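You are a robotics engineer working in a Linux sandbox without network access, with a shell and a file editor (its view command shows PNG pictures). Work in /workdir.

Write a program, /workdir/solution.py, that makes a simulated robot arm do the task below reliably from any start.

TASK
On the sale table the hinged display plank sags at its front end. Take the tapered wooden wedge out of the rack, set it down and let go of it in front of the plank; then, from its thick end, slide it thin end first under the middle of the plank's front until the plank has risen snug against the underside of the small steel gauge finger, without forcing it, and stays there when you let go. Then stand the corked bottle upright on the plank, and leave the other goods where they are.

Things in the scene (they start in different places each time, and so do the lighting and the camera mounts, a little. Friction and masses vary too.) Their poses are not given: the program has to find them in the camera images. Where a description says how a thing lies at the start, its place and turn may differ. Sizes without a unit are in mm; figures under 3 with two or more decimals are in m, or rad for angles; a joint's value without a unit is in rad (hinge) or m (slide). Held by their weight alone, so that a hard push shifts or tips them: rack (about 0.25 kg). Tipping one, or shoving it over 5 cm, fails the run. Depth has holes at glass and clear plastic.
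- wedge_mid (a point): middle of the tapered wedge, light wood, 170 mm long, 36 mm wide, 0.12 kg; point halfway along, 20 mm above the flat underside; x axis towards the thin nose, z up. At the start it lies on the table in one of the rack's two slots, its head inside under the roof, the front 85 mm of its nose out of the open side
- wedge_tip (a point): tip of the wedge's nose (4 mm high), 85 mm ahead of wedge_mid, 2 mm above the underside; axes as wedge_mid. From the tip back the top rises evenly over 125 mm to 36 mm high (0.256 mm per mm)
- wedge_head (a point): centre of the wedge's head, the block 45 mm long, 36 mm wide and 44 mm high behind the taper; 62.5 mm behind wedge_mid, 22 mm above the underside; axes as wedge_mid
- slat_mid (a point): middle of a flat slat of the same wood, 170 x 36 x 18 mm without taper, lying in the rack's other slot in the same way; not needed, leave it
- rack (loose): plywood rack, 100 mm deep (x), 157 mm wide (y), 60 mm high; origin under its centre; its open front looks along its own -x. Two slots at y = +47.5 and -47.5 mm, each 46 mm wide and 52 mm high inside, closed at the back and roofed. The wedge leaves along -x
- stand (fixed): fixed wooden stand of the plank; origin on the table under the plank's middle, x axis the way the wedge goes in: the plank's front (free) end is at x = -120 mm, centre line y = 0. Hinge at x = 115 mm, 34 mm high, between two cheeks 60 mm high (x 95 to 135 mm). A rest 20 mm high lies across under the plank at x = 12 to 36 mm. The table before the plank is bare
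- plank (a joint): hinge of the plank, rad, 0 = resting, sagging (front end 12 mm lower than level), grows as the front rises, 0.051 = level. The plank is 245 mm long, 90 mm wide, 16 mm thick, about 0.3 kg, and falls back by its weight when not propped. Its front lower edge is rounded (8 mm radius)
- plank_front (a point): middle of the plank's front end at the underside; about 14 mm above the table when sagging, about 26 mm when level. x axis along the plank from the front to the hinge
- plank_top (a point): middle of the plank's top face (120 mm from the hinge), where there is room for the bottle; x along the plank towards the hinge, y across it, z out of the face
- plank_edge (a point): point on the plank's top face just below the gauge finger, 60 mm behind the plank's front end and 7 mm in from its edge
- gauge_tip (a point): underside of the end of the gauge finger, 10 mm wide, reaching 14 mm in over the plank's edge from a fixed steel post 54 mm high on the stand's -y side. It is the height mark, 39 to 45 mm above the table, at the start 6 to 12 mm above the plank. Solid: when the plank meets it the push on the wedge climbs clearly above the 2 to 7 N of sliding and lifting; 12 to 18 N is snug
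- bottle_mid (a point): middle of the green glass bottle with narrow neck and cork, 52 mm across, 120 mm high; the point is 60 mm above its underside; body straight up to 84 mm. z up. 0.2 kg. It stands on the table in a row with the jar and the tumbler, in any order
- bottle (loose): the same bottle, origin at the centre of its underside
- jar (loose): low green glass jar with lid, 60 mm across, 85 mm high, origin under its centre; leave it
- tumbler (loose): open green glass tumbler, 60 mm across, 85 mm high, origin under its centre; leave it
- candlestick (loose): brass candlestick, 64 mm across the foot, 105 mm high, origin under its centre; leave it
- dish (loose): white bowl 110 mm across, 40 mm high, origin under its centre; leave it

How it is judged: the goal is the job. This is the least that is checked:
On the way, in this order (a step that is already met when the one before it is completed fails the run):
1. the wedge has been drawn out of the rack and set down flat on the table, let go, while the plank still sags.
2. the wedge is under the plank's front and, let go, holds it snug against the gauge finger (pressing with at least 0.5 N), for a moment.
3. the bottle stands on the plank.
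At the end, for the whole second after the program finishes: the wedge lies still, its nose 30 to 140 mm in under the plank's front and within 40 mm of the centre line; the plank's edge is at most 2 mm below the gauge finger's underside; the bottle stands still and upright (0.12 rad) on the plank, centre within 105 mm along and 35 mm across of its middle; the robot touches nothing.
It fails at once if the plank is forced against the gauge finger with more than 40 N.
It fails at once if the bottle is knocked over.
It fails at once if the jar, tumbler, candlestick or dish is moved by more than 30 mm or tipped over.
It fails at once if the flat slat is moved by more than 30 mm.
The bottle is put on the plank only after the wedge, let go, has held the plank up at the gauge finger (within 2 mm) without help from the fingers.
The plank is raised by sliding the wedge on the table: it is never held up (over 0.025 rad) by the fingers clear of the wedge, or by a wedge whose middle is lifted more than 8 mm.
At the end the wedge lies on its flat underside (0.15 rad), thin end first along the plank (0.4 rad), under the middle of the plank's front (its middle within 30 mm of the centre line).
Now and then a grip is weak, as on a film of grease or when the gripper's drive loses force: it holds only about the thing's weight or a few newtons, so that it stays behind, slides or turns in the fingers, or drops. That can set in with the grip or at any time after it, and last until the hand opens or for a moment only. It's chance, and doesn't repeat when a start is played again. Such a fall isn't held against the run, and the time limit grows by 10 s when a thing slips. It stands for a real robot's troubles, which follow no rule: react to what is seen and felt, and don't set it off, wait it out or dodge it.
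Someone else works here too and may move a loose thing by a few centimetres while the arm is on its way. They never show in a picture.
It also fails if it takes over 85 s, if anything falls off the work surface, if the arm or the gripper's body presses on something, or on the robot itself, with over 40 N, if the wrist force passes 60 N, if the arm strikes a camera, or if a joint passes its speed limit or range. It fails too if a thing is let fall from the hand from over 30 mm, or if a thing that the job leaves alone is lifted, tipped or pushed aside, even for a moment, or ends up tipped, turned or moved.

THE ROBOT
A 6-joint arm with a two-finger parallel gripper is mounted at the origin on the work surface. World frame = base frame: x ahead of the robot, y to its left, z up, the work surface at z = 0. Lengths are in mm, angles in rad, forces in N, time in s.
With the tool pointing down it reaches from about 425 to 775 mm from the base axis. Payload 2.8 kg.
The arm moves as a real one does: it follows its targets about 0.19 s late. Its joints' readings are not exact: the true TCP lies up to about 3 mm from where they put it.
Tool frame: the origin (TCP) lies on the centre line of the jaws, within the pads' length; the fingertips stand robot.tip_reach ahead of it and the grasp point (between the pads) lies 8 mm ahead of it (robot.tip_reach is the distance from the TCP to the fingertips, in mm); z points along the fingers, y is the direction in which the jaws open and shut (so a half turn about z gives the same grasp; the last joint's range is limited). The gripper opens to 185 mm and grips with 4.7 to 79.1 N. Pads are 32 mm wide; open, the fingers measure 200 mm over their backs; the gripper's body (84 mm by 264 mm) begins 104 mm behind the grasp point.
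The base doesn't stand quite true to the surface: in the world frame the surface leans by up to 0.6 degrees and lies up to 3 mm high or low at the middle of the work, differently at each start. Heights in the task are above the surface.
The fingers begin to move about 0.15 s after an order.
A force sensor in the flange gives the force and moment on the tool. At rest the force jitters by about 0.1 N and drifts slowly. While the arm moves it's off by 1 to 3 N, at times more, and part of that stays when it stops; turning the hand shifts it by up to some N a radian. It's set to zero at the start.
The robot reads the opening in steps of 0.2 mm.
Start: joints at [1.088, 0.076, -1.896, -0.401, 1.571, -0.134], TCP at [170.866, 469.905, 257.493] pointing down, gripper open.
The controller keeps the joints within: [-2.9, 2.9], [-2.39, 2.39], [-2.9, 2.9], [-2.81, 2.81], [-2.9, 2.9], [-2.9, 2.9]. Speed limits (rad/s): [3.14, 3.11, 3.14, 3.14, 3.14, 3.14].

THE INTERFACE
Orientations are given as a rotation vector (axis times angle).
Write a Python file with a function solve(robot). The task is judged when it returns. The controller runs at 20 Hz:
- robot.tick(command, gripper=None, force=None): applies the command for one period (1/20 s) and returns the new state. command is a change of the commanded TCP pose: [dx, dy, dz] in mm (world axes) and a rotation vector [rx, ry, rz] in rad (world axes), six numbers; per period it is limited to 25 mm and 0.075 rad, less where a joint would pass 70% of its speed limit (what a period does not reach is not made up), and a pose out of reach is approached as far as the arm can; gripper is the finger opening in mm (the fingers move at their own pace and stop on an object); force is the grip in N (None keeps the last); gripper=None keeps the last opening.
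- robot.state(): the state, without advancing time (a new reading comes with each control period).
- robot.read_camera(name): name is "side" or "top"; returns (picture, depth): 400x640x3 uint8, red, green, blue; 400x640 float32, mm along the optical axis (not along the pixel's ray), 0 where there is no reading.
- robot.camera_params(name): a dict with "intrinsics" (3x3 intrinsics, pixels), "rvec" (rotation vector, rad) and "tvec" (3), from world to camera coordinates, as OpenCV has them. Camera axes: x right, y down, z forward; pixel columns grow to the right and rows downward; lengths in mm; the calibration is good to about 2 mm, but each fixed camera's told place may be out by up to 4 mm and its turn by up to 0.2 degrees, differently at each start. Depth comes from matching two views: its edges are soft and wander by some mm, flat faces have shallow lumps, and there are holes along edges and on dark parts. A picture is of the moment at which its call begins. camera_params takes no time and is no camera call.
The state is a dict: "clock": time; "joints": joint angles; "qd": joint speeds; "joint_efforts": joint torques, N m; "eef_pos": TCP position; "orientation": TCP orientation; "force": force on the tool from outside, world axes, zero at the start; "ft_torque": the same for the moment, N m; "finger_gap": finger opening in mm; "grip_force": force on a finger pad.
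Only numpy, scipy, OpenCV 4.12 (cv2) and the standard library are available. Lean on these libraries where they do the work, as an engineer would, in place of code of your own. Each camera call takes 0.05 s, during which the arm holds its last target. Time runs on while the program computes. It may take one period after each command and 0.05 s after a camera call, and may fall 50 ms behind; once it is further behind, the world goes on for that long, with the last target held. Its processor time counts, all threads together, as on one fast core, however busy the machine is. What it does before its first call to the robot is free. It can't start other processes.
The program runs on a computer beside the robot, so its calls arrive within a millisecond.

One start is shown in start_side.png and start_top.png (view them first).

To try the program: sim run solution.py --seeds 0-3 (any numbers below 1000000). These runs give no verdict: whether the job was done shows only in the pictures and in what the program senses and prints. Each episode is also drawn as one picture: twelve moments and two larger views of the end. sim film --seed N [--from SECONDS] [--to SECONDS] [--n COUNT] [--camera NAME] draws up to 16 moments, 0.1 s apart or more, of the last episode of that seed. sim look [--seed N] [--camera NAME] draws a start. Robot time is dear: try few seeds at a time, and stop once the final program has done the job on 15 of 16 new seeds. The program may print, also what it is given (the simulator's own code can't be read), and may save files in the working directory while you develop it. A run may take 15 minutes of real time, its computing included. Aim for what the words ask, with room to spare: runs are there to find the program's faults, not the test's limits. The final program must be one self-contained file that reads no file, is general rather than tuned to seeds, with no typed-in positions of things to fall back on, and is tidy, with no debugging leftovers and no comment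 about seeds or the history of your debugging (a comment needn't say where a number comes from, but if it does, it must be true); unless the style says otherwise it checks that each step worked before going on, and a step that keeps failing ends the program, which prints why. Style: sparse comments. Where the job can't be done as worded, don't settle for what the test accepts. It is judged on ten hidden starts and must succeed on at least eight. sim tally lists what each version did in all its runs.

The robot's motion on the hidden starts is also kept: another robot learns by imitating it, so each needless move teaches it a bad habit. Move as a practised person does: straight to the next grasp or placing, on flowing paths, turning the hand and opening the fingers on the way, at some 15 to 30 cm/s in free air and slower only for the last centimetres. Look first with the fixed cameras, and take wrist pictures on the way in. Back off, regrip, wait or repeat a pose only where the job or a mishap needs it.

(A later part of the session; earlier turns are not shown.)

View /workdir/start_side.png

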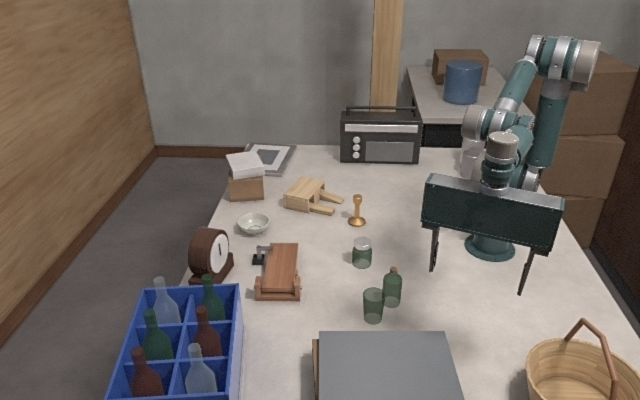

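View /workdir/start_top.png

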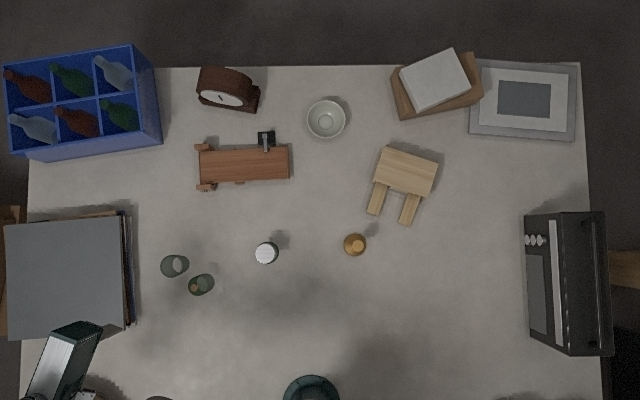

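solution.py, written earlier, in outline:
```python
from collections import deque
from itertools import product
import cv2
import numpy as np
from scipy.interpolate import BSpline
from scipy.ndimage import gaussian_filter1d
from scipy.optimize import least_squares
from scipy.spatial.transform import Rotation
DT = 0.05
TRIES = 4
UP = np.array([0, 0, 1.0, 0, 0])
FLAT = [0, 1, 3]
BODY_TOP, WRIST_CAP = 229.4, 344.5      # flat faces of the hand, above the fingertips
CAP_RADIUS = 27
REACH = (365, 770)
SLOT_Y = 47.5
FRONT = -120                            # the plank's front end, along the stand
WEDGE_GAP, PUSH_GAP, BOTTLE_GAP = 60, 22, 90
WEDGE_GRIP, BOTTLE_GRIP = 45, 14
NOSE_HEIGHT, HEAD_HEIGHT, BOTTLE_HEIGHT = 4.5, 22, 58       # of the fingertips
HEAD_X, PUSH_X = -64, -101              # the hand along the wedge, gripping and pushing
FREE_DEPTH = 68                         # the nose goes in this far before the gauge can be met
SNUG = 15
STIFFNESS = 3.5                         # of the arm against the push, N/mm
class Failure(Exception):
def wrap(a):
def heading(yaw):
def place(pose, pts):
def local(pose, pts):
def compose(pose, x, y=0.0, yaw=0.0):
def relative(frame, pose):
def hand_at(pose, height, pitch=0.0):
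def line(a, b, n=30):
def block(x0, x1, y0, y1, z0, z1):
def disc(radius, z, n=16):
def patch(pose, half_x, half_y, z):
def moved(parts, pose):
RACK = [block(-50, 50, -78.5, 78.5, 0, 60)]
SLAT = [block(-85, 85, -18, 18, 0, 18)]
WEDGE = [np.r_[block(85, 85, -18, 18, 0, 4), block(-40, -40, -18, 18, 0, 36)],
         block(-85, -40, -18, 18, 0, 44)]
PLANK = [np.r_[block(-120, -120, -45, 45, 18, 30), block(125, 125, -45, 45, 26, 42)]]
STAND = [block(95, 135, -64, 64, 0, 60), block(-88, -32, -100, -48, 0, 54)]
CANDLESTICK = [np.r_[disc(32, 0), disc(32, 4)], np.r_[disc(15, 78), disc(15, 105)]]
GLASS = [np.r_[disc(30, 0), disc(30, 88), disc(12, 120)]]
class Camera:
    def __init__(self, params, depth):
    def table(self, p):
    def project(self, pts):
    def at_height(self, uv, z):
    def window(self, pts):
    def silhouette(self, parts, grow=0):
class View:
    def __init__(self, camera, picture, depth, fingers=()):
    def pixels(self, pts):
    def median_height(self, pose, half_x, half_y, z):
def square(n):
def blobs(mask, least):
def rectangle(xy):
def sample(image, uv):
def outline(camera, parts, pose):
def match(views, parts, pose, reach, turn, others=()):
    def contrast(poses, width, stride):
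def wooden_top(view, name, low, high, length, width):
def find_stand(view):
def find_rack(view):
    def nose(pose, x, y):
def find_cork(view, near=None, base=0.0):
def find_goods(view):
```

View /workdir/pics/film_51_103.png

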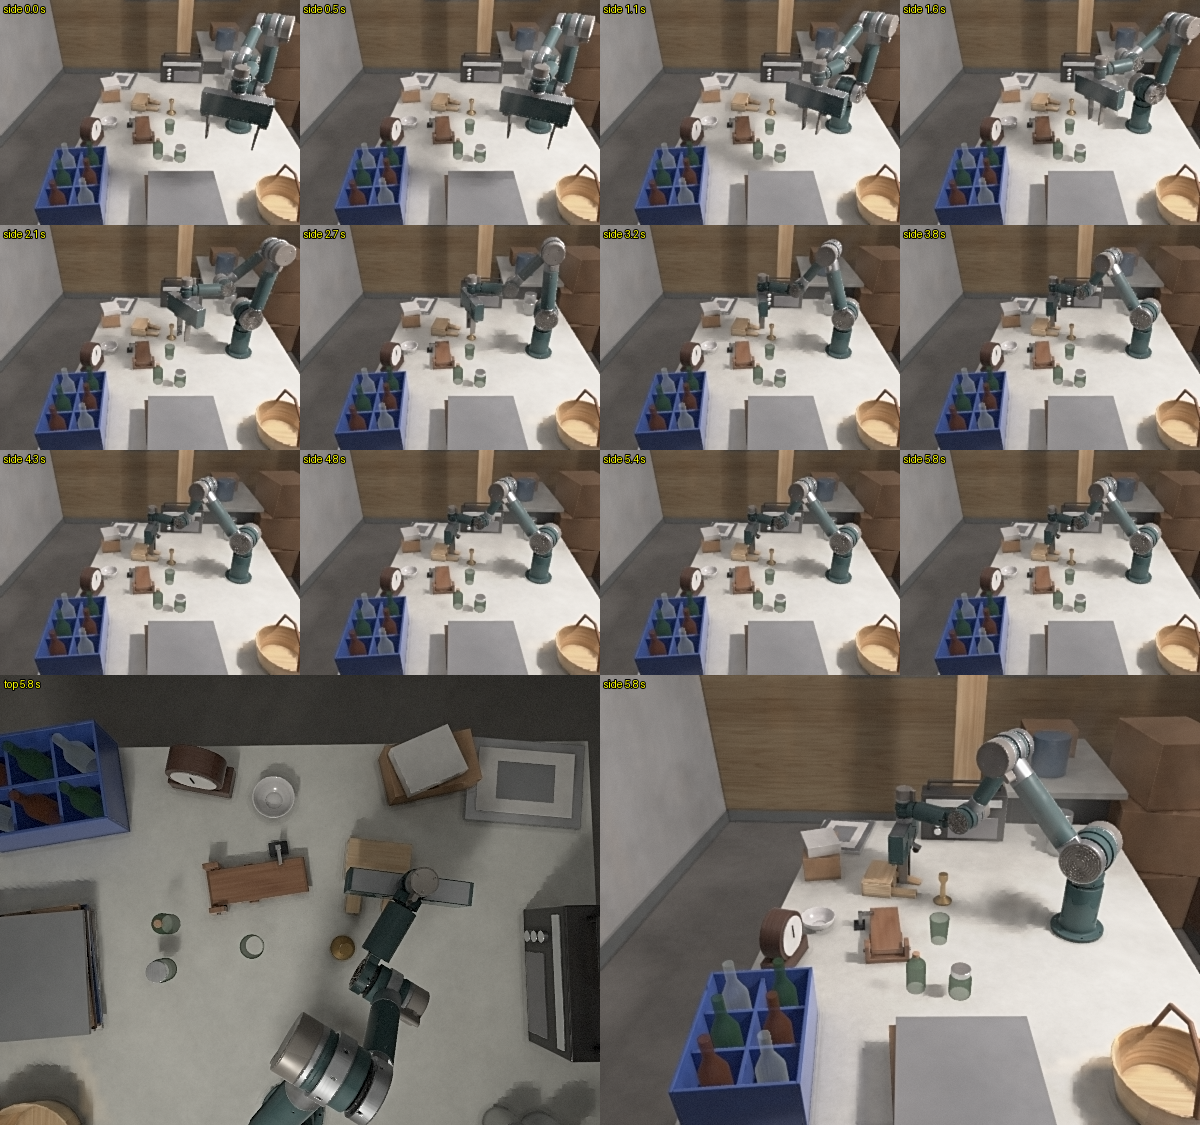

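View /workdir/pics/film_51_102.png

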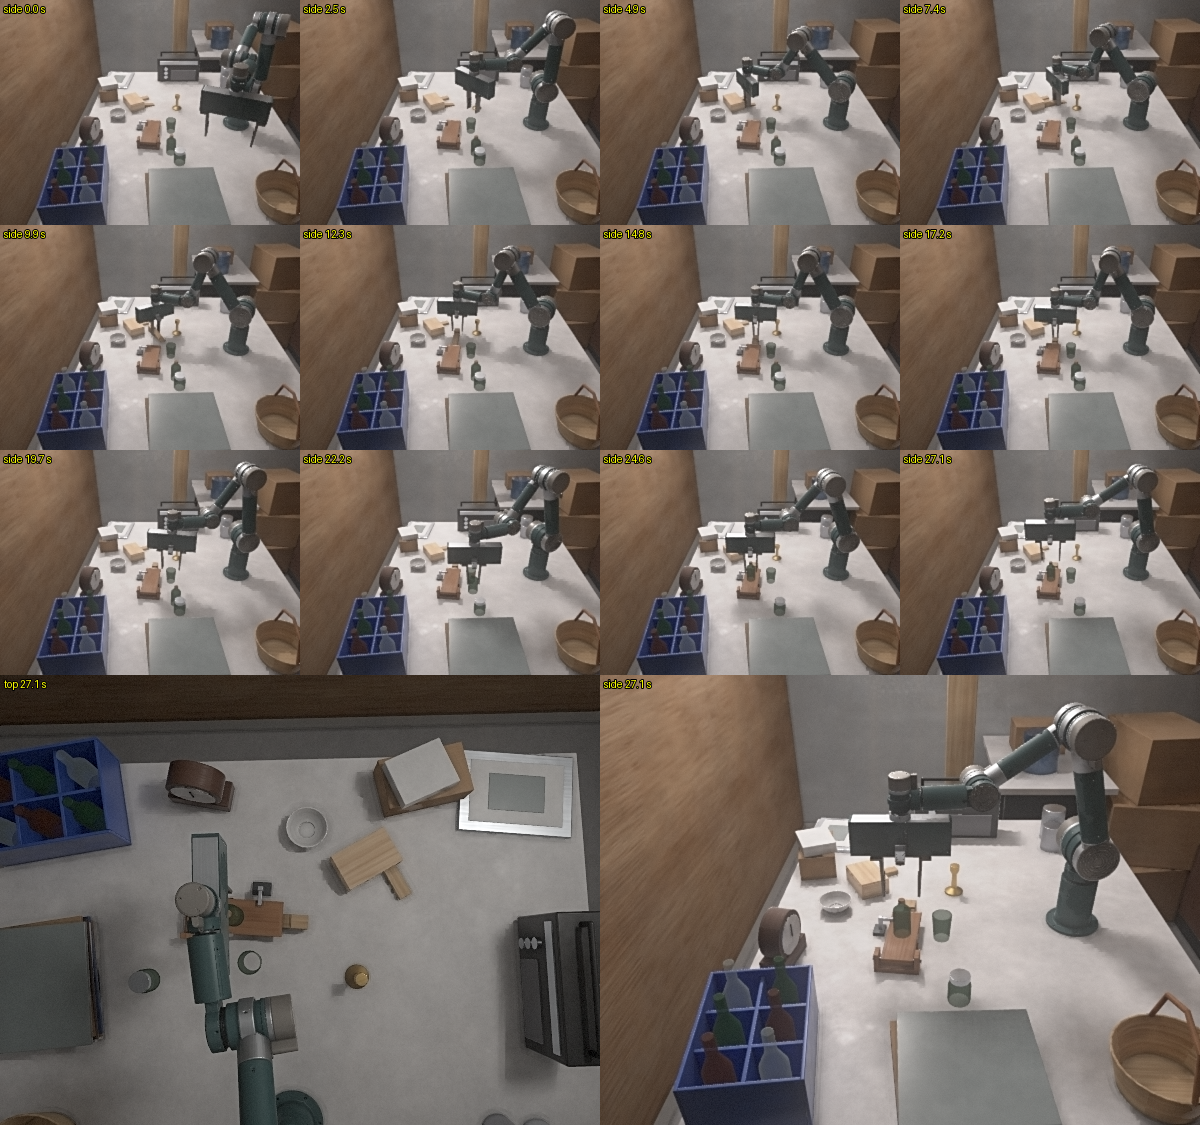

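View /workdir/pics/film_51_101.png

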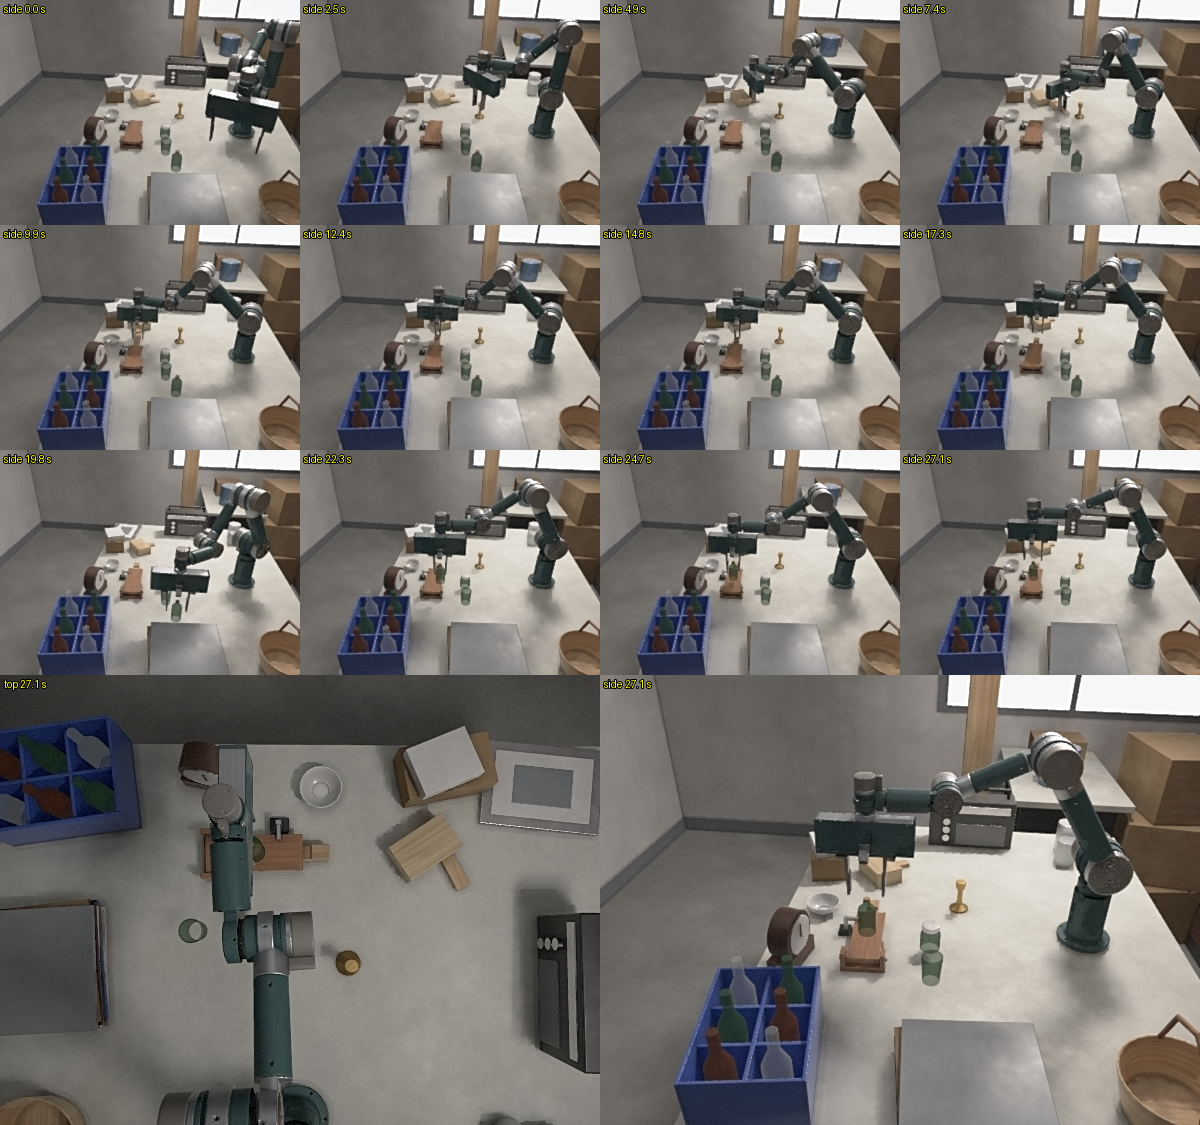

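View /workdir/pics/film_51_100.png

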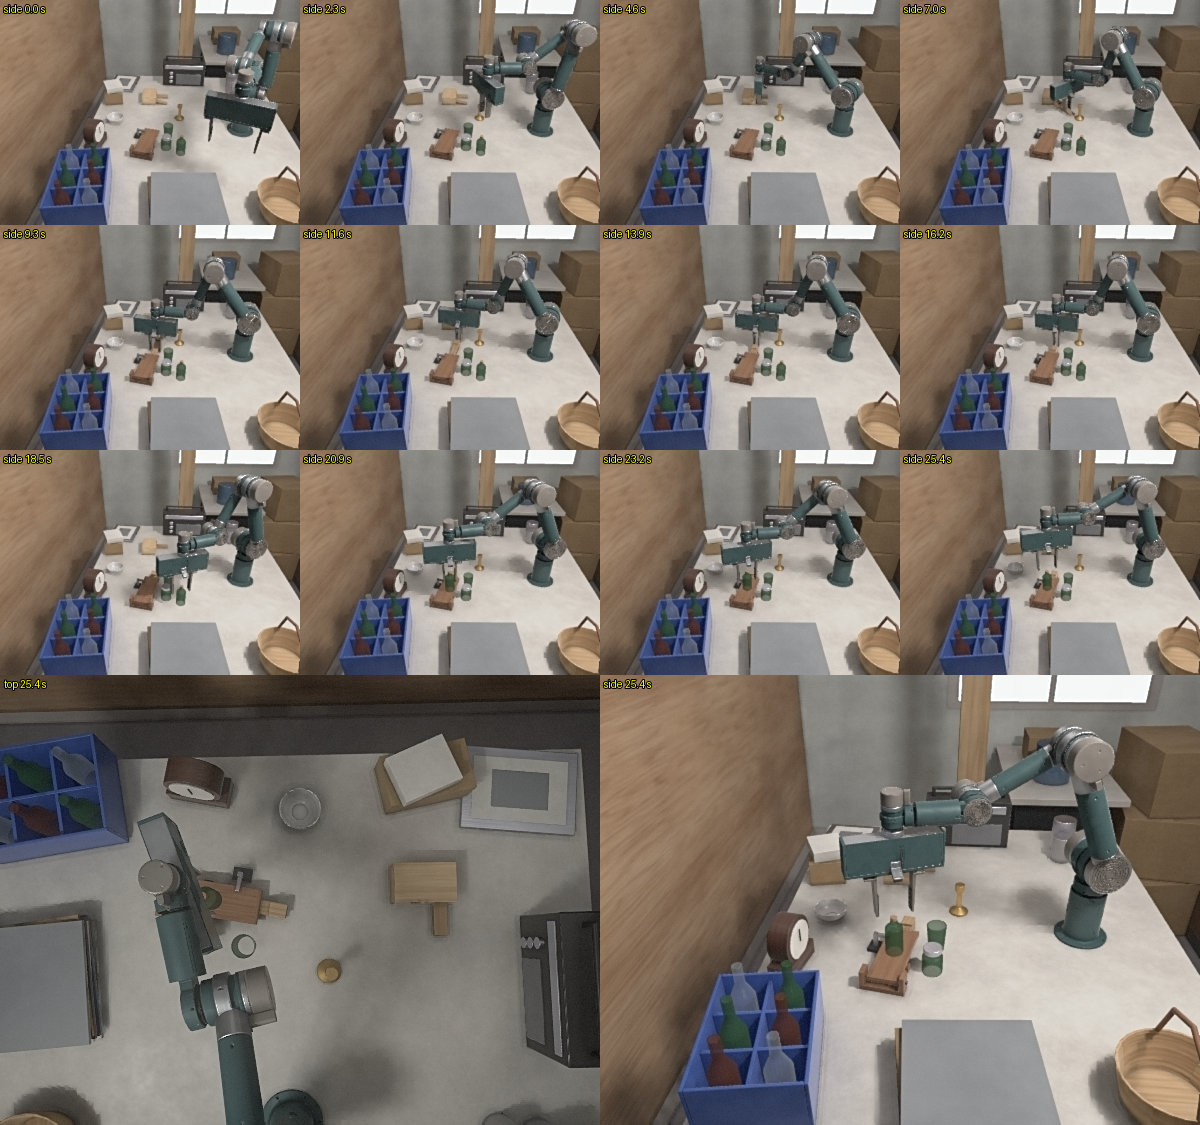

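```bash
cd /workdir && cat lg.py; ls -lt logs/*.pkl; sim film --help; for s in 100 101 102 103; do sim film --seed $s --camera top --n 2; done
```

```text
import pickle,glob,numpy as np,cv2
np.set_printoptions(precision=2,suppress=True,linewidth=200)
def load(tag):
    L,cp=pickle.load(open(f'logs/{tag}.pkl','rb'));P=[]
    for f in sorted(glob.glob(f'logs/{tag}.p[0-9]*')):P+=pickle.load(open(f,'rb'))
    return L,P,cp
def show(tag,t0,t1,k=1):
    L,cp=pickle.load(open(f'logs/{tag}.pkl','rb'))
    for s in [s for s in L if t0<=s['clock']<=t1][::k]:print('%.2f'%s['clock'],s['pose'],s['eef_pos'],s['force'],s['ft_torque'],'%.1f %.1f'%(s['finger_gap'],s['grip_force']))
def crops(tag,t0,t1,c=None,out='a.png',w=60):
    L,P,cp=load(tag);o=[]
    for n,st,(im,dep) in P:
        if t0<=st['clock']<=t1 and c in(None,n):
            p=cp[n];u,v=cv2.projectPoints(np.r_[st['eef_pos'][:2],30][None],p['rvec'],p['tvec'],p['intrinsics'],None)[0].ravel()
            r=cv2.resize(cv2.getRectSubPix(im,(2*w,2*w),(u,v))[:,:,::-1],(480,480),interpolation=cv2.INTER_CUBIC);cv2.putText(r,'%.2f'%st['clock'],(5,20),0,.7,(0,255,255),2);o.append(r)
    o=o[:16]
    while len(o)%4:o.append(o[0]*0)
    cv2.imwrite(out,np.vstack([np.hstack(o[i:i+4]) for i in range(0,len(o),4)]))
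-rw-r--r-- 1 agent agent   267067 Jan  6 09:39 logs/578_96.pkl
-rw-r--r-- 1 agent agent   481992 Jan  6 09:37 logs/544_247.pkl
-rw-r--r-- 1 agent agent   452991 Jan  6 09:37 logs/613_287.pkl
-rw-r--r-- 1 agent agent   329058 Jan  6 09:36 logs/584_262.pkl
-rw-r--r-- 1 agent agent   247954 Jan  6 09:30 logs/509_185.pkl
-rw-r--r-- 1 agent agent   287519 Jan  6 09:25 logs/558_80.pkl
-rw-r--r-- 1 agent agent   255858 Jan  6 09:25 logs/576_234.pkl
-rw-r--r-- 1 agent agent   344885 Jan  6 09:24 logs/657_116.pkl
-rw-r--r-- 1 agent agent   303320 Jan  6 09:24 logs/524_71.pkl
-rw-r--r-- 1 agent agent   250631 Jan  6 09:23 logs/577_95.pkl
-rw-r--r-- 1 agent agent   305967 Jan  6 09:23 logs/655_67.pkl
-rw-r--r-- 1 agent agent   298718 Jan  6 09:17 logs/618_99.pkl
-rw-r--r-- 1 agent agent   326383 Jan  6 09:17 logs/594_124.pkl
-rw-r--r-- 1 agent agent      604 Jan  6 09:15 logs/627_196.pkl
-rw-r--r-- 1 agent agent   247962 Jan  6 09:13 logs/509_184.pkl
-rw-r--r-- 1 agent agent   333678 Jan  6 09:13 logs/569_237.pkl
-rw-r--r-- 1 agent agent   283553 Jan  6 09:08 logs/613_285.pkl
-rw-r--r-- 1 agent agent   270381 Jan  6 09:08 logs/545_249.pkl
-rw-r--r-- 1 agent agent 28870163 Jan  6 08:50 logs/ex1.pkl
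usage: sim film [-h] [--seed SEED] [--from START] [--to STOP] [--n N]
                [--camera CAMERA]

options:
  -h, --help       show this help message and exit
  --seed SEED
  --from START
  --to STOP
  --n N
  --camera CAMERA
picture: /workdir/pics/part_2_100.png
picture: /workdir/pics/part_3_101.png
picture: /workdir/pics/part_4_102.png
picture: /workdir/pics/part_5_103.png
```

```bash
cd /workdir && python3 - <<'E'
import cv2,numpy as np
from lg import *
o=[]
for f in ('part_2_100','part_3_101','part_4_102','part_5_103'):
    im=cv2.imread('pics/%s.png'%f);print(im.shape)
    w=im.shape[1]//2 if im.shape[1]/im.shape[0]<4 else im.shape[1]//4
    a,b=im[:,:w],im[:,w:2*w];o.append(cv2.resize(np.clip(128+2*(b.astype(int)-a),0,255).astype('uint8'),(640,400)))
cv2.imwrite('a.png',np.vstack([np.hstack(o[:2]),np.hstack(o[2:])]))
o=[]
for t in '558_80 576_234 657_116 524_71 655_67 618_99 594_124 577_95'.split():
    L,P,cp=load(t);T=[p for p in P if p[0]=='top'];a,b=T[0][2][0],T[-1][2][0]
    r=np.ascontiguousarray(np.clip(128+2*(b.astype(int)-a),0,255).astype('uint8')[50:330,130:530,::-1]);cv2.putText(r,t+' %.1f'%T[-1][1]['clock'],(5,20),0,.6,(0,255,255),2);o.append(r)
cv2.imwrite('b.png',np.vstack([np.hstack(o[:4]),np.hstack(o[4:])]))
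E
```

View /workdir/a.png

View /workdir/b.png

```text
(450, 1200, 3)
(450, 1200, 3)
(450, 1200, 3)
(450, 1200, 3)
```

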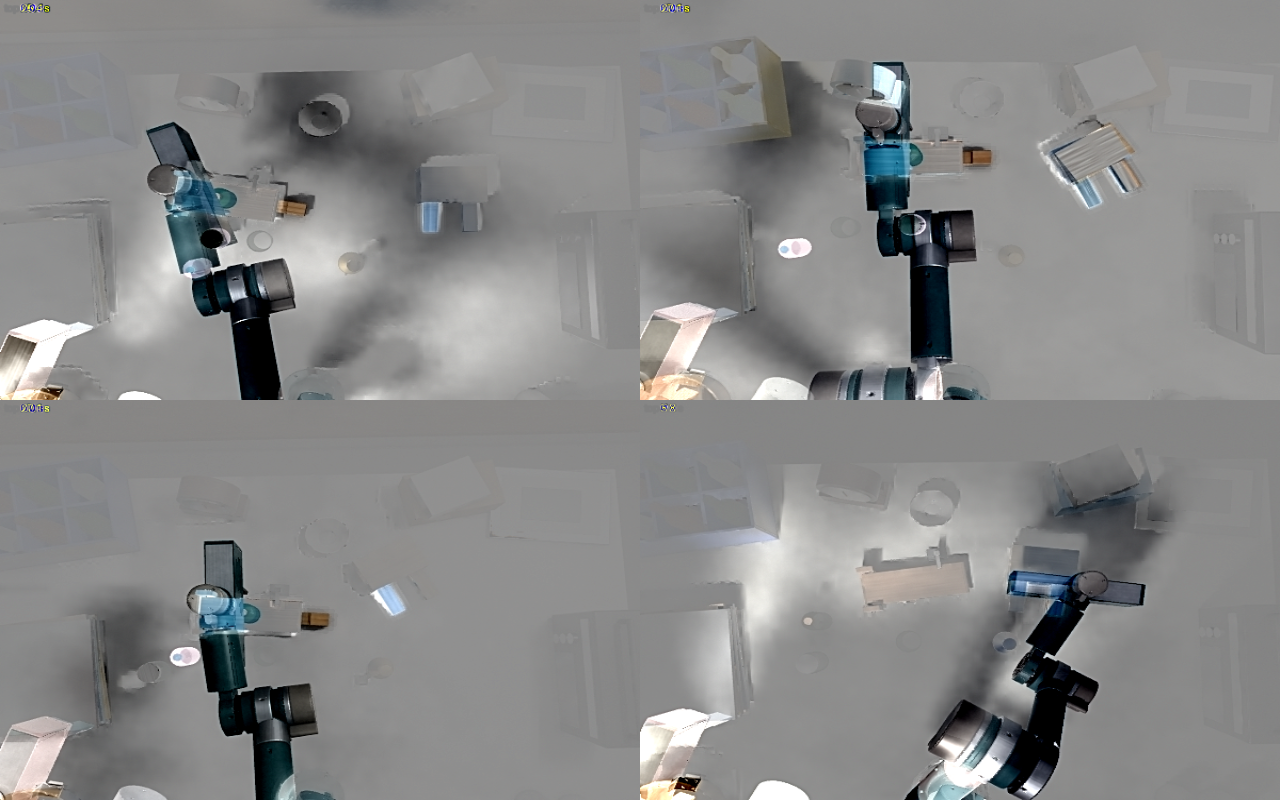

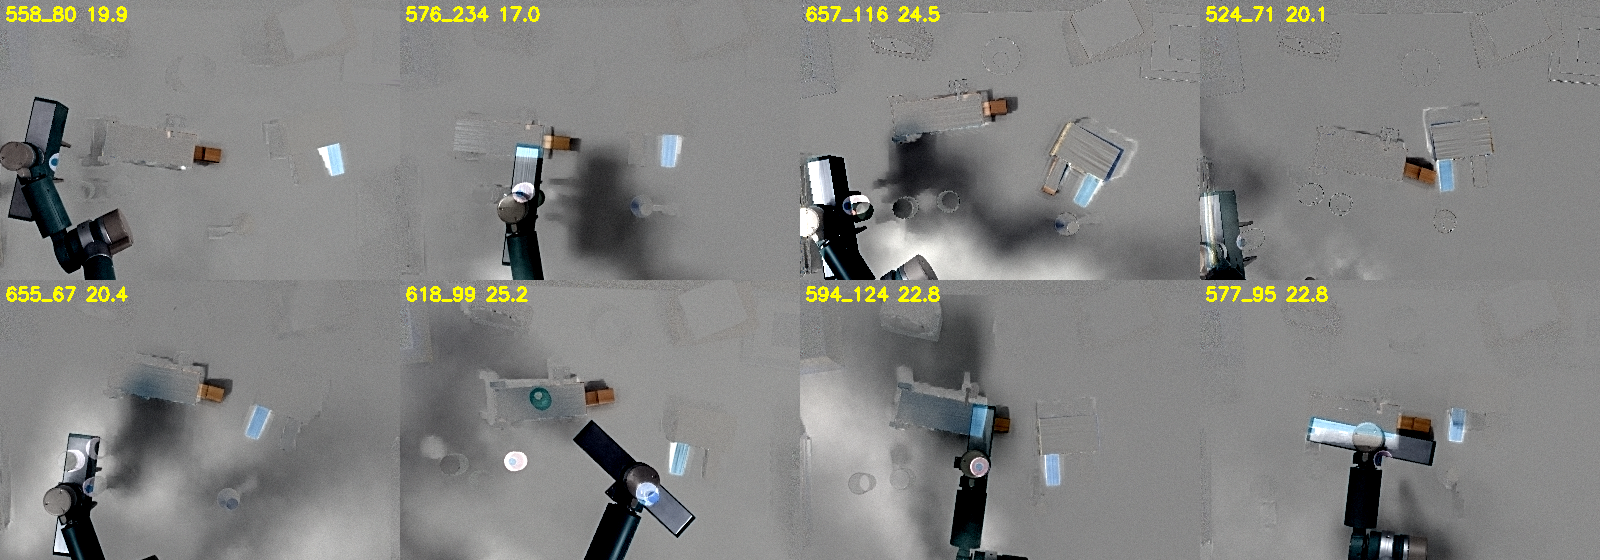

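```bash
cd /workdir && cat > rk.py <<'E'
import sys
from lg import *
import solution as S
for tag in sys.argv[1:]:
    L,P,cp=load(tag);cams={n:S.Camera(cp[n],[p for p in P if p[0]==n][0][2][1]) for n in('top','side')}
    v=S.View(cams['top'],*P[0][2]);r,slot=S.find_rack(v)
    parts=S.RACK+S.moved(S.SLAT,(-50,-slot,np.pi));r0={}
    print(tag,'slot',slot)
    for n,st,p in P:
        v=S.View(cams[n],*p);q,c=S.match([v],parts,r0.get(n,r),22,.25);r0.setdefault(n,q)
        if st['clock']<14 and (st['clock']>3 or st['clock']<.2):print(' %.2f %s'%(st['clock'],n),S.relative(r0[n],q),c)
    mouth=S.compose(r0['top'],-50,slot,np.pi)
    g=[s for s in L if 33<s['finger_gap']<38 and s['grip_force']>20][0]['clock']
    for s in L:
        if g<=s['clock']<g+3.5 and round(s['clock']/.05)%2==0:print('   %.2f'%s['clock'],S.relative(mouth,s['pose'][[0,1,3]]),s['pose'][[2,4]],S.local(mouth,s['eef_pos'][:2]),S.place((0,0,-mouth[2]),s['force']),'%.1f'%s['grip_force'])
E
python3 rk.py 657_116 524_71; sim film --seed 101 --from 4.5 --to 8 --camera side
```

```text
657_116 slot -47.5
 0.00 top [0. 0. 0.] 93
 0.05 side [0. 0. 0.] 61
 3.14 side [ 0.5 -0.9  0. ] 57
 3.44 top [ 1.2  -0.46 -0.02] 79
 3.59 top [0. 0. 0.] 78
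 3.89 side [0.31 1.99 0.01] 53
 4.19 top [ 0.82  0.22 -0.02] 69
 4.49 side [0.87 0.48 0.  ] 54
 4.79 top [1.2  0.93 0.01] 60
 4.89 side [2.8  3.23 0.05] 45
 4.99 top [0.01 0.94 0.01] 59
 5.41 side [2.4  0.85 0.03] 46
 5.66 side [2.8  3.23 0.05] 45
 5.91 side [1.43 1.63 0.03] 48
 6.16 side [1.1  0.13 0.01] 50
 6.41 side [0.35 0.84 0.01] 53
 6.66 side [1.26 2.93 0.04] 53
 6.91 side [-0.59  0.84 -0.  ] 54
 7.16 side [-0.1   1.12  0.01] 54
 7.41 side [-2.42  4.37  0.04] 55
 7.66 side [-8.87  4.49  0.08] 58
 7.91 side [-13.52   4.16   0.1 ] 57
 8.16 side [-13.6    3.87   0.1 ] 58
 8.41 top [-12.35   4.75   0.09] 89
 8.66 top [-10.27   6.87   0.1 ] 92
 8.91 top [-8.91  8.64  0.11] 83
 9.16 top [-8.09  9.27  0.11] 67
 9.41 top [-2.18 10.5   0.03] 36
 9.66 top [-0.59  7.77 -0.04] 32
 9.91 top [-2.12  8.86 -0.01] 30
 10.16 top [-1.59  6.25  0.01] 35
 10.41 top [-4.79  8.48  0.04] 50
 10.66 top [-7.61  9.5   0.09] 58
 10.91 top [-6.64  9.21  0.08] 62
 11.16 top [-4.63  6.8   0.06] 73
 11.41 top [-1.89  7.53  0.02] 79
 11.66 top [-1.33  8.42 -0.  ] 76
 11.91 top [-2.15  8.85  0.01] 73
 12.46 top [-2.15  8.85  0.01] 71
 13.91 top [-1.83  8.73 -0.03] 24
   5.31 [21.47 -3.4   3.14] [4.5 0. ] [24.   0.4] [4.37 4.05 2.57] 44.8
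   5.41 [21.94 -3.21  3.14] [4.89 0.  ] [23.95  0.41] [4.69 4.11 4.94] 44.8
   5.51 [23.98 -2.38 -3.13] [6.57 0.01] [23.94  0.42] [4.86 3.92 5.03] 44.8
   5.61 [28.12 -0.87 -3.12] [9.3  0.03] [24.59  0.63] [-0.17  3.69 10.67] 44.8
   5.81 [34.48  1.   -3.08] [12.63  0.06] [30.93  2.65] [1.29 4.45 3.7 ] 45.0
   5.91 [37.42  1.71 -3.06] [14.2   0.08] [34.01  3.65] [1.41 4.4  2.92] 45.0
   6.01 [39.49  2.16 -3.05] [15.33  0.09] [36.94  4.51] [1.41 4.07 1.72] 45.0
   6.11 [42.77  2.82 -3.02] [17.12  0.1 ] [39.72  5.21] [1.17 4.39 2.57] 45.0
   6.31 [51.48  5.23 -2.99] [18.06  0.11] [45.02  7.11] [ 1.47  5.32 -0.66] 45.0
   6.41 [56.26  7.03 -2.97] [18.11  0.11] [46.34  8.04] [ 1.01  4.81 -1.29] 45.0
   6.51 [59.37  8.46 -2.95] [18.5   0.12] [52.45  8.84] [ 1.79  3.88 -1.71] 45.0
   6.61 [63.53 10.91 -2.93] [19.92  0.13] [57.91 10.05] [ 2.27  4.39 -2.45] 45.0
   6.81 [68.31 15.01 -2.89] [22.55  0.15] [63.38 14.1 ] [ 1.69  4.21 -1.13] 45.0
   6.91 [69.98 17.12 -2.87] [23.9   0.17] [68.51 15.81] [ 1.87  4.83 -1.69] 45.0
   7.01 [71.02 18.77 -2.85] [24.8   0.17] [70.72 17.69] [ 2.14  4.55 -1.24] 45.0
   7.11 [72.57 21.77 -2.82] [25.43  0.18] [71.59 19.7 ] [ 1.22  4.36 -2.44] 45.0
   7.31 [74.21 26.79 -2.77] [25.44  0.18] [72.74 24.3 ] [ 1.65  4.05 -2.74] 45.0
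   7.41 [74.61 29.29 -2.74] [25.44  0.18] [73.   26.99] [ 1.42  3.86 -2.79] 45.0
   7.51 [74.78 31.15 -2.72] [25.44  0.18] [72.94 29.71] [ 1.07  4.14 -3.04] 45.0
   7.61 [77.36 34.62 -2.7 ] [25.44  0.18] [73.65 31.88] [ 1.01  3.39 -2.82] 45.0
   7.81 [88.67 40.29 -2.7 ] [25.44  0.18] [78.61 36.96] [ 0.99  3.2  -1.99] 45.0
   7.91 [94.54 43.1  -2.7 ] [25.44  0.18] [83.54 39.74] [ 1.05  3.08 -2.15] 45.0
   8.01 [98.93 45.2  -2.7 ] [25.44  0.18] [89.99 42.83] [ 1.54  3.96 -1.84] 45.0
   8.11 [106.12  48.6   -2.7 ] [25.51  0.18] [94.89 45.34] [ 1.09  3.11 -1.77] 45.0
   8.31 [108.84  46.81  -2.64] [31.58  0.18] [106.42  50.52] [ 1.54  4.14 -1.76] 45.0
   8.41 [107.38  41.69  -2.56] [37.9   0.18] [108.73  51.  ] [ 1.97  4.31 -3.09] 45.0
   8.51 [105.57  36.11  -2.5 ] [42.66  0.18] [107.86  49.8 ] [ 2.04  4.37 -2.52] 45.0
   8.61 [101.6   24.86  -2.38] [48.54  0.17] [106.23  45.78] [ 2.09  5.28 -3.38] 45.0
524_71 slot 47.5
 0.00 top [0. 0. 0.] 93
 0.05 side [0. 0. 0.] 50
 3.10 side [1.87 3.59 0.03] -1
 3.40 top [-0.39 -0.43  0.  ] 60
 3.70 side [-1.26  4.59  0.01] -1
 3.80 side [-2.72  3.83 -0.01] -1
 3.90 top [-0.26 -0.23 -0.01] 58
 4.28 side [-0.92  3.2  -0.01] -1
 4.53 side [-0.78  4.63  0.01] -1
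 4.78 side [-1.77  3.02  0.02] -1
 5.03 side [-0.98  2.73  0.02] -1
 5.28 side [0.11 5.79 0.  ] -1
 5.53 side [ 0.06  5.28 -0.  ] -1
 5.78 side [ 0.02  5.8  -0.01] -1
 6.03 side [ 1.12  6.41 -0.04] -1
 6.28 side [ 0.57  6.12 -0.01] -1
 6.53 top [ 0.66 -1.78  0.02] 59
 6.78 top [ 0.44 -1.33  0.04] 61
 7.03 top [-0.37 -1.21  0.03] 67
 7.28 top [-0.75 -1.96  0.04] 55
 7.53 top [-1.26 -2.38  0.04] 54
 7.78 top [-1.58 -1.31  0.03] 56
 8.03 top [-1.57 -1.1   0.04] 59
 8.28 top [-0.27 -0.11  0.02] 63
 8.53 top [ 0.98 -0.56 -0.  ] 70
 8.78 top [ 0.25 -1.06  0.  ] 70
 9.78 top [ 1.56 -1.18 -0.  ] 66
 13.18 top [ 1.16 -0.93 -0.  ] 67
   4.18 [21.93 -0.15  3.13] [4.5 0. ] [17.6   0.33] [ 1.85 -1.9   1.23] 44.6
   4.28 [22.44 -0.02  3.13] [4.93 0.  ] [17.54  0.35] [ 2.97 -2.35  4.11] 44.5
   4.38 [24.72  0.51  3.14] [6.77 0.01] [17.43  0.4 ] [ 2.05 -1.94 -0.21] 44.5
   4.48 [29.42  1.47 -3.13] [9.72 0.03] [17.91  0.53] [-0.67 -2.22  6.22] 44.5
   4.68 [36.85  2.63 -3.11] [13.54  0.07] [24.63  1.77] [ 0.58 -1.73  0.19] 44.5
   4.78 [40.39  3.06 -3.09] [15.38  0.09] [28.41  2.48] [ 0.68 -2.08  0.04] 44.5
   4.88 [42.98  3.35 -3.08] [16.7  0.1] [31.73  3.56] [ 0.53 -1.76 -0.01] 44.5
   4.98 [48.64  4.11 -3.06] [17.99  0.11] [35.23  4.31] [ 0.7  -1.2  -0.41] 44.5
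   5.18 [59.98  6.44 -3.04] [18.34  0.11] [39.84  6.03] [-0.17 -1.79 -0.08] 44.5
   5.28 [64.56  7.82 -3.03] [19.54  0.12] [46.58  5.8 ] [ 0.61 -1.66 -0.88] 44.5
   5.38 [67.46  8.93 -3.02] [20.71  0.14] [53.22  6.65] [ 1.45 -1.7  -0.87] 44.5
   5.48 [71.6  10.81 -3.  ] [22.89  0.16] [57.29  8.03] [-0.06 -1.51 -0.88] 44.5
   5.68 [81.04 12.7  -2.99] [25.42  0.18] [66.51  9.52] [ 0.31 -1.49 -0.64] 44.5
   5.78 [87.45 13.67 -2.99] [25.44  0.18] [69.35 11.22] [ 0.98 -1.86 -1.85] 44.5
   5.88 [92.27 14.4  -2.99] [25.44  0.18] [72.14 14.02] [-0.43 -0.62 -0.69] 44.5
   5.98 [100.3   15.62  -2.99] [25.44  0.18] [79.49 13.88] [ 0.56 -1.88 -1.31] 44.5
   6.18 [112.6   17.7   -2.99] [25.88  0.18] [93.59 15.34] [-2.55 -4.05 -3.23] 45.9
   6.28 [116.36  20.36  -3.02] [29.97  0.18] [99.4  16.66] [ 0.25 -1.59 -0.29] 9.1
   6.38 [118.79  24.04  -3.06] [35.3   0.18] [105.26  18.2 ] [ 0.94 -2.85 -1.01] 8.8
   6.48 [121.8   32.44   3.13] [44.51  0.17] [108.78  21.95] [ 0.44 -2.47 -1.6 ] 45.0
   6.68 [121.36  43.54   2.94] [51.87  0.15] [116.    32.82] [ 0.74 -2.32 -0.69] 45.0
   6.78 [119.71  47.09   2.84] [52.73  0.14] [116.49  38.62] [ 0.86 -2.48 -1.14] 45.0
   6.88 [118.13  48.95   2.77] [52.58  0.13] [115.95  44.13] [ 0.95 -1.75  0.03] 45.0
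   6.98 [115.09  50.74   2.64] [51.39  0.12] [114.96  47.39] [ 0.46 -2.24 -0.5 ] 45.0
   7.18 [109.51  50.33   2.45] [48.23  0.1 ] [111.58  51.17] [ 2.75 -3.01 -0.83] 45.0
   7.28 [106.49  48.55   2.35] [46.45  0.09] [107.19  53.02] [ 1.28 -3.   -0.36] 45.0
   7.38 [104.16  46.43   2.27] [45.14  0.08] [103.47  53.25] [ 1.44 -3.11 -1.1 ] 45.0
   7.48 [100.18  41.23   2.15] [43.19  0.07] [101.34  52.19] [ 1.69 -3.21 -0.93] 45.0
picture: /workdir/pics/part_6_101.png
```

View /workdir/pics/part_6_101.png

```bash
cd /workdir && cat cap.py off.py mc.py; ls data; python3 rk.py 618_99
```

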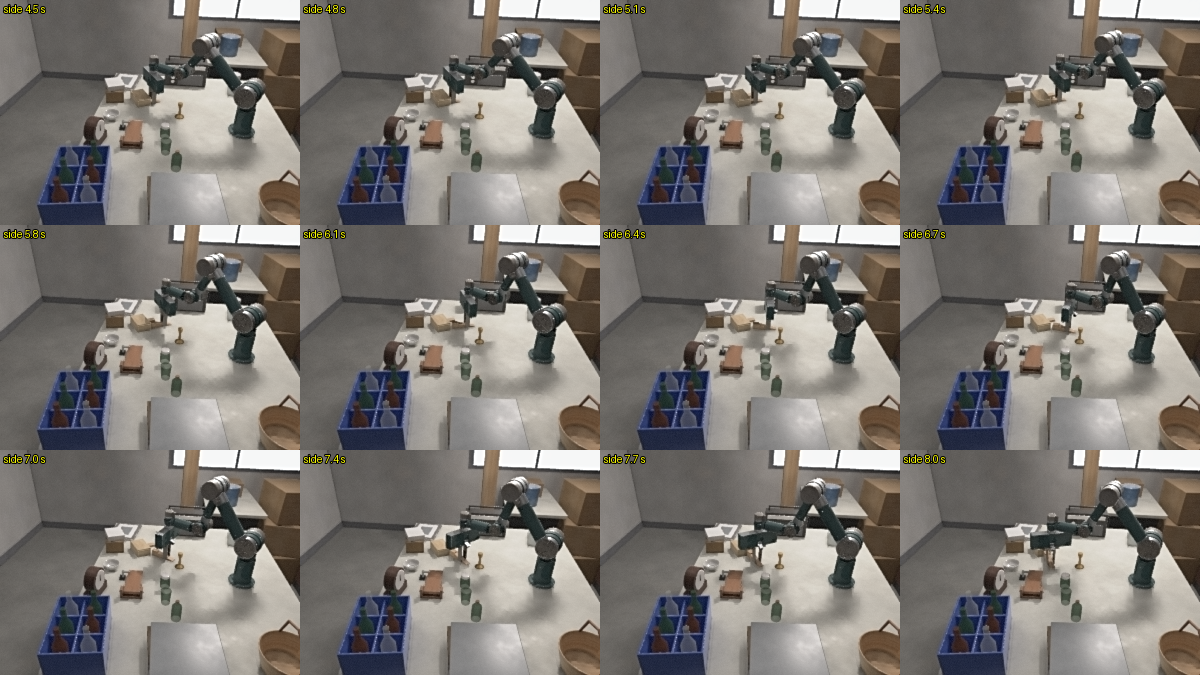

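```text
import numpy as np, os, pickle
def solve(robot):
    d={}
    for c in ("side","top"):
        d[c]=[robot.read_camera(c) for _ in range(3)]
        d[c+"_p"]=robot.camera_params(c)
    d["state"]=robot.state(); d["tip"]=robot.tip_reach
    n=len(os.listdir("data"))
    pickle.dump(d,open(f"data/c{n}_{os.getpid()}.pkl","wb"))
import sys,time
from view import *
from solution import *
import solution as S
np.set_printoptions(precision=2,suppress=True,linewidth=200)
class Fake:
    tip_reach=19.
    def __init__(s,d):s.d=d
    def state(s):return s.d['state']
    def read_camera(s,n):return s.d[n][0]
    def camera_params(s,n):return s.d[n+'_p']
def px(p):p=np.asarray(p);return np.int32(np.stack([(500-p[...,1])*.7,(900-p[...,0])*.7],-1))
def plan(j,draw=True):
    sc,arm=j.scene,j.arm;T=[time.process_time()];o={}
    hand=j.wedge_grasp();p0=route(arm.pose,hand+25*UP,hand_shape(60),sc.obstacles(),24,(0,0,0),hand[2]+25);T.append(time.process_time())
    held=relative(hand[FLAT],sc.wedge);grip=relative(sc.wedge,hand[FLAT]);shape=np.r_[hand_shape(36),wedge_shape(held,NOSE_HEIGHT)]
    tg=j.set_down_pose(grip[0]);end=hand_at(compose(tg,*grip),NOSE_HEIGHT+7);end[3]=hand[3]+wrap(end[3]-hand[3]);T.append(time.process_time())
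    ob=sc.obstacles('wedge','rack','slat');out,tight=draw_out(hand,sc.wedge,sc.mouth,shape,ob);lead=out[-1,:3]-out[-3,:3];T.append(time.process_time())
    p1=route(out[-1],end,shape,sc.obstacles('wedge'),14,lead/np.linalg.norm(lead),end[2],keep_low=.4);T.append(time.process_time())
    w0=sc.wedge;sc.wedge=tg;direct=j.pushable(tg,2);sl=None if direct else j.best_slide(tg)
    o=dict(direct=bool(direct),behind=bool(direct or j.pushable(sl[1][-1],3)),tight=bool(tight),room=round(clearance(out,shape,ob).min(),1),dyaw=round(out[-1,3]-hand[3],2),pitch=round(out[-1,4],2),z=round(p1[:,2].max()),croom=round(clearance(p1,shape,sc.obstacles('wedge')).min(),1),rmin=round(np.hypot(*np.r_[out,p1][:,:2].T).min()),tg=relative(sc.stand,compose(tg,85)),T=np.diff(T))
    if not draw:return o,None
    im=np.full((500,720,3),255,'u1');sc.wedge=w0
    for b in sc.obstacles():
        pts=place(b[:3],block(-b[3],b[3],-b[4],b[4],0,0)[:,None,:2]+disc(b[5],0)[:,:2]).reshape(-1,2);cv2.polylines(im,[cv2.convexHull(px(pts))],True,(0,0,0))
    for h in np.r_[out[::12],p1[::10],p1[-1:]]:cv2.polylines(im,[cv2.convexHull(px(place(compose(h[FLAT],*held),SLAT[0])))],True,(0,int(min(255,h[2]*3)),255))
    if sl:
        for w in sl[1][::7]:cv2.polylines(im,[cv2.convexHull(px(place(w,SLAT[0])))],True,(255,0,255))
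    cv2.polylines(im,[px(p0)],False,(255,0,0));cv2.polylines(im,[px(np.r_[out,p1])],False,(0,130,0),2)
    return o,im
if __name__=="__main__":
  ims=[]
  for i,d in enumerate(D):
    t=time.process_time();j=Job(Fake(d));t=time.process_time()-t;sc=j.scene
    print(i,round(t,2),list(sc.goods),len(sc.clutter),sc.cork_bias,sc.cameras['side'].origin[:2]+(cv2.Rodrigues(d['side_p']['rvec'])[0].T@d['side_p']['tvec'])[:2])
    if i==0:print(np.array(sc.clutter))
    try:o,im=plan(j);print('    ',*[f'{k}={v}' for k,v in o.items()]);ims.append(im)
    except Failure as e:print('   FAIL',e)
  cv2.imwrite('a.png',np.vstack([np.hstack(ims[i:i+3]) for i in range(0,12,3)]))
from off import *
from collections import Counter
from multiprocessing import Pool
j=Job(Fake(D[0]));sc=j.scene;clut=[c for c in sc.clutter if abs(c[1]+50)>30];p0=j.arm.pose.copy()
def one(seed,draw=False):
    r=np.random.default_rng(seed);U=r.uniform;j.arm.pose=p0.copy()
    while True:
        sc.stand=np.array([U(505,665),U(65,290),np.pi/2+U(-.2,.2)]);sc.slot=r.choice([-47.5,47.5]);sc.set_rack(np.array([U(505,655),U(-410,-190),U(-.52,.3)]));sc.wedge=sc.mouth;sc.wedge_at_home=True
        sc.clutter=clut+[post((U(755,815),U(-95,25)),57,38)]
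        G=[np.array([U(300,520),U(0,375)]) for _ in range(3)];c=np.array([U(330,430),U(-230,-110)]);sc.bottle=G[0];sc.goods={}
        ob=sc.obstacles('bottle');P=np.array(G+[c])
        if np.hypot(*G[0])<425 or min(np.hypot(*(P[a]-P[b])) for a in range(4) for b in range(a))<80:continue
        if clearance(np.c_[P,np.zeros((4,3))],np.array([[0,0,0,32,50.]]),ob).min()<22:continue
        if clearance(hand_at(compose(sc.stand,-75),0),np.array([[0,0,0,45,50.]]),sc.obstacles('plank','stand','clutter')).min()<30:continue
        sc.goods=dict(jar=G[1],tumbler=G[2],candlestick=c);break
    try:
        o,im=plan(j,draw)
        sc.wedge=compose(sc.stand,-110);h=hand_at(compose(sc.stand,-231,0,-np.pi),62);h[3]=wrap(h[3]);h[2]=62 if clearance(h,hand_shape(84),sc.obstacles()).min()>12 else 102;j.arm.pose=h
        g=j.bottle_grasp();o['broom']=clearance(g,hand_shape(84),sc.obstacles('bottle')).min();o['bturn']=abs(g[3]-h[3])
        route(h,g+25*UP,hand_shape(84),sc.obstacles(),24,(0,0,1),62)
        end=hand_at((*sc.stand[:2],g[3]),124);p=route(g+12*UP,end,np.r_[hand_shape(52),[(0,0,-58,26,120)]],sc.obstacles('bottle'),24,(0,0,1),70,keep_low=.1);o['bz']=p[:,2].max()-58
        return (o,im) if draw else o
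    except Failure as e:
        return dict(fail=str(e),seed=seed,c=local(compose(sc.mouth,85),sc.goods['candlestick']).round(),w=sc.mouth,front=local(sc.rack,place(sc.stand,(-120,0))).round(),g=[local(sc.stand,x).round() for x in G])
if __name__=="__main__":
    R=Pool(4).map(one,range(400))
    for o in R:
        if 'fail' in o:print(o)
    K=[o for o in R if 'fail' not in o]
    print(len(K),Counter((o['direct'],o['behind']) for o in K),sum(o['tight'] for o in K))
    for k in('room','croom','z','rmin','broom','bturn','bz'):print(k,np.percentile([o[k] for o in K],[0,1,5,25,50,75,90,95,100]))
c0_880.pkl
c10_3349.pkl
c11_3350.pkl
c12_3358.pkl
c13_3355.pkl
c1_881.pkl
c2_1397.pkl
c3_1400.pkl
c4_1398.pkl
c5_1396.pkl
c6_2381.pkl
c7_2372.pkl
c8_2375.pkl
c9_2378.pkl
618_99 slot 47.5
 0.00 top [0. 0. 0.] 95
 0.05 side [0. 0. 0.] 46
 3.12 side [ 0.04 -0.25  0.  ] -1
 3.42 top [-0.04  0.21  0.01] 70
 3.73 side [0.1  1.18 0.  ] -1
 4.03 top [-0.18 -0.46  0.01] 52
 4.17 side [0.46 0.91 0.  ] -1
 4.28 top [-0.08  0.46  0.01] 53
 4.68 side [0.36 0.85 0.01] -1
 4.93 side [0.42 0.06 0.  ] -1
 5.18 side [0.08 0.24 0.  ] -1
 5.43 side [3.02 3.71 0.03] -1
 5.68 side [ 1.31  1.44 -0.02] -1
 5.93 top [2.45 0.42 0.01] 91
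 6.18 top [ 0.98  0.17 -0.  ] 87
 6.43 top [ 0.46  0.08 -0.01] 78
 6.68 top [ 1.1  -0.29 -0.01] 62
 6.93 top [ 0.39  0.28 -0.  ] 62
 7.18 top [-0.38  0.15 -0.  ] 66
 7.43 top [-0.68  0.36  0.01] 70
 7.68 top [-0.04 -1.05 -0.01] 76
 7.93 top [ 0.11 -0.67 -0.01] 87
 8.18 top [-0.01  0.04 -0.  ] 98
 8.43 top [ 0.  0. -0.] 103
 8.68 top [ 0.42  0.07 -0.  ] 103
 9.63 top [ 0.21  0.04 -0.  ] 103
 11.08 top [ 1.31 -0.25 -0.01] 73
   4.58 [24.19 -0.15 -3.14] [4.5 0. ] [25.75 -1.27] [ 3.84 -8.3   1.23] 44.1
   4.68 [25.07 -0.15 -3.14] [4.79 0.  ] [25.61 -1.18] [ 4.29 -8.21  2.23] 44.1
   4.78 [29.14 -0.14 -3.14] [6.11 0.  ] [25.65 -1.12] [ 3.18 -9.08 -0.64] 21.8
   4.88 [42.08 -0.13 -3.14] [7.5 0. ] [25.94 -1.22] [ 1.53 -7.26 -0.63] 19.8
   5.08 [64.08 -0.1  -3.14] [7.5 0. ] [43.54 -3.36] [ 3.09 -7.8  -1.22] 19.8
   5.18 [75.08 -0.09 -3.14] [7.5 0. ] [53.78 -2.81] [ 3.02 -7.37 -0.97] 19.8
   5.28 [83.33 -0.08 -3.14] [7.5 0. ] [65.71 -2.89] [ 3.83 -8.17 -1.53] 19.8
   5.38 [97.08 -0.06 -3.14] [7.5 0. ] [75.29 -2.65] [ 2.8  -7.03 -1.4 ] 19.8
   5.58 [116.78  -0.06  -3.13] [7.62 0.  ] [97.92 -2.78] [ 2.93 -7.67 -1.48] 19.8
   5.68 [119.51  -0.26  -3.08] [8.36 0.  ] [107.76  -2.59] [ 3.47 -7.38 -1.1 ] 19.8
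   5.78 [121.37  -0.58  -3.03] [9.19 0.  ] [115.74  -2.95] [ 3.56 -7.74 -1.11] 19.8
   5.88 [123.27  -1.7   -2.91] [10.82  0.  ] [119.62  -3.01] [ 3.7  -6.95 -1.14] 19.8
   6.08 [118.2   -6.25  -2.71] [13.05  0.  ] [123.4   -4.25] [ 3.99 -6.1  -2.29] 45.0
   6.18 [109.4  -11.4   -2.63] [13.8  0. ] [122.73  -4.96] [ 4.23 -5.02 -1.21] 45.0
   6.28 [ 98.9  -17.65  -2.6 ] [14.06  0.  ] [119.78  -9.06] [ 4.56 -4.88 -1.94] 45.0
   6.38 [ 77.28 -31.94  -2.64] [13.85  0.  ] [111.42 -13.81] [ 5.85 -3.93 -1.86] 45.0
   6.58 [ 51.26 -51.48  -2.79] [13.12  0.  ] [ 79.81 -31.77] [ 3.6  -4.41 -1.52] 45.0
   6.68 [ 40.22 -60.63  -2.86] [12.77  0.  ] [ 66.71 -42.01] [ 4.06 -5.19 -2.87] 45.0
   6.78 [ 32.48 -67.42  -2.92] [12.53  0.  ] [ 53.37 -51.92] [ 3.35 -6.07 -1.02] 45.0
   6.88 [ 20.43 -78.75  -3.03] [12.21  0.  ] [ 43.48 -60.45] [ 4.97 -4.91 -1.44] 45.0
   7.08 [  2.97 -97.21   3.09] [11.92  0.  ] [ 22.92 -78.84] [ 3.67 -6.57 -1.9 ] 45.0
   7.18 [  -5.09 -106.54    3.01] [11.87  0.  ] [ 14.17 -88.19] [ 3.89 -7.24 -1.34] 45.0
   7.28 [ -10.9  -113.56    2.94] [11.89  0.  ] [  4.8  -97.93] [ 2.65 -8.43 -2.52] 45.0
   7.38 [ -20.25 -125.27    2.84] [11.99  0.  ] [  -2.33 -106.43] [ 4.23 -7.69 -2.58] 45.0
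   7.58 [ -34.61 -143.95    2.66] [12.39  0.  ] [ -18.1  -125.37] [ 3.   -9.11 -1.04] 45.0
   7.68 [ -41.66 -153.21    2.58] [12.68  0.  ] [ -25.12 -134.8 ] [ 3.05 -9.24 -1.67] 45.0
   7.78 [ -46.94 -160.11    2.51] [12.95  0.  ] [ -33.06 -144.62] [  1.54 -11.46  -1.07] 45.0
   7.88 [ -55.73 -171.53    2.4 ] [13.42  0.  ] [ -39.23 -153.04] [  2.11 -10.19  -1.86] 45.0
   8.08 [ -69.8  -189.64    2.23] [13.92  0.  ] [ -53.89 -171.59] [  1.16 -10.79  -1.2 ] 45.0
```

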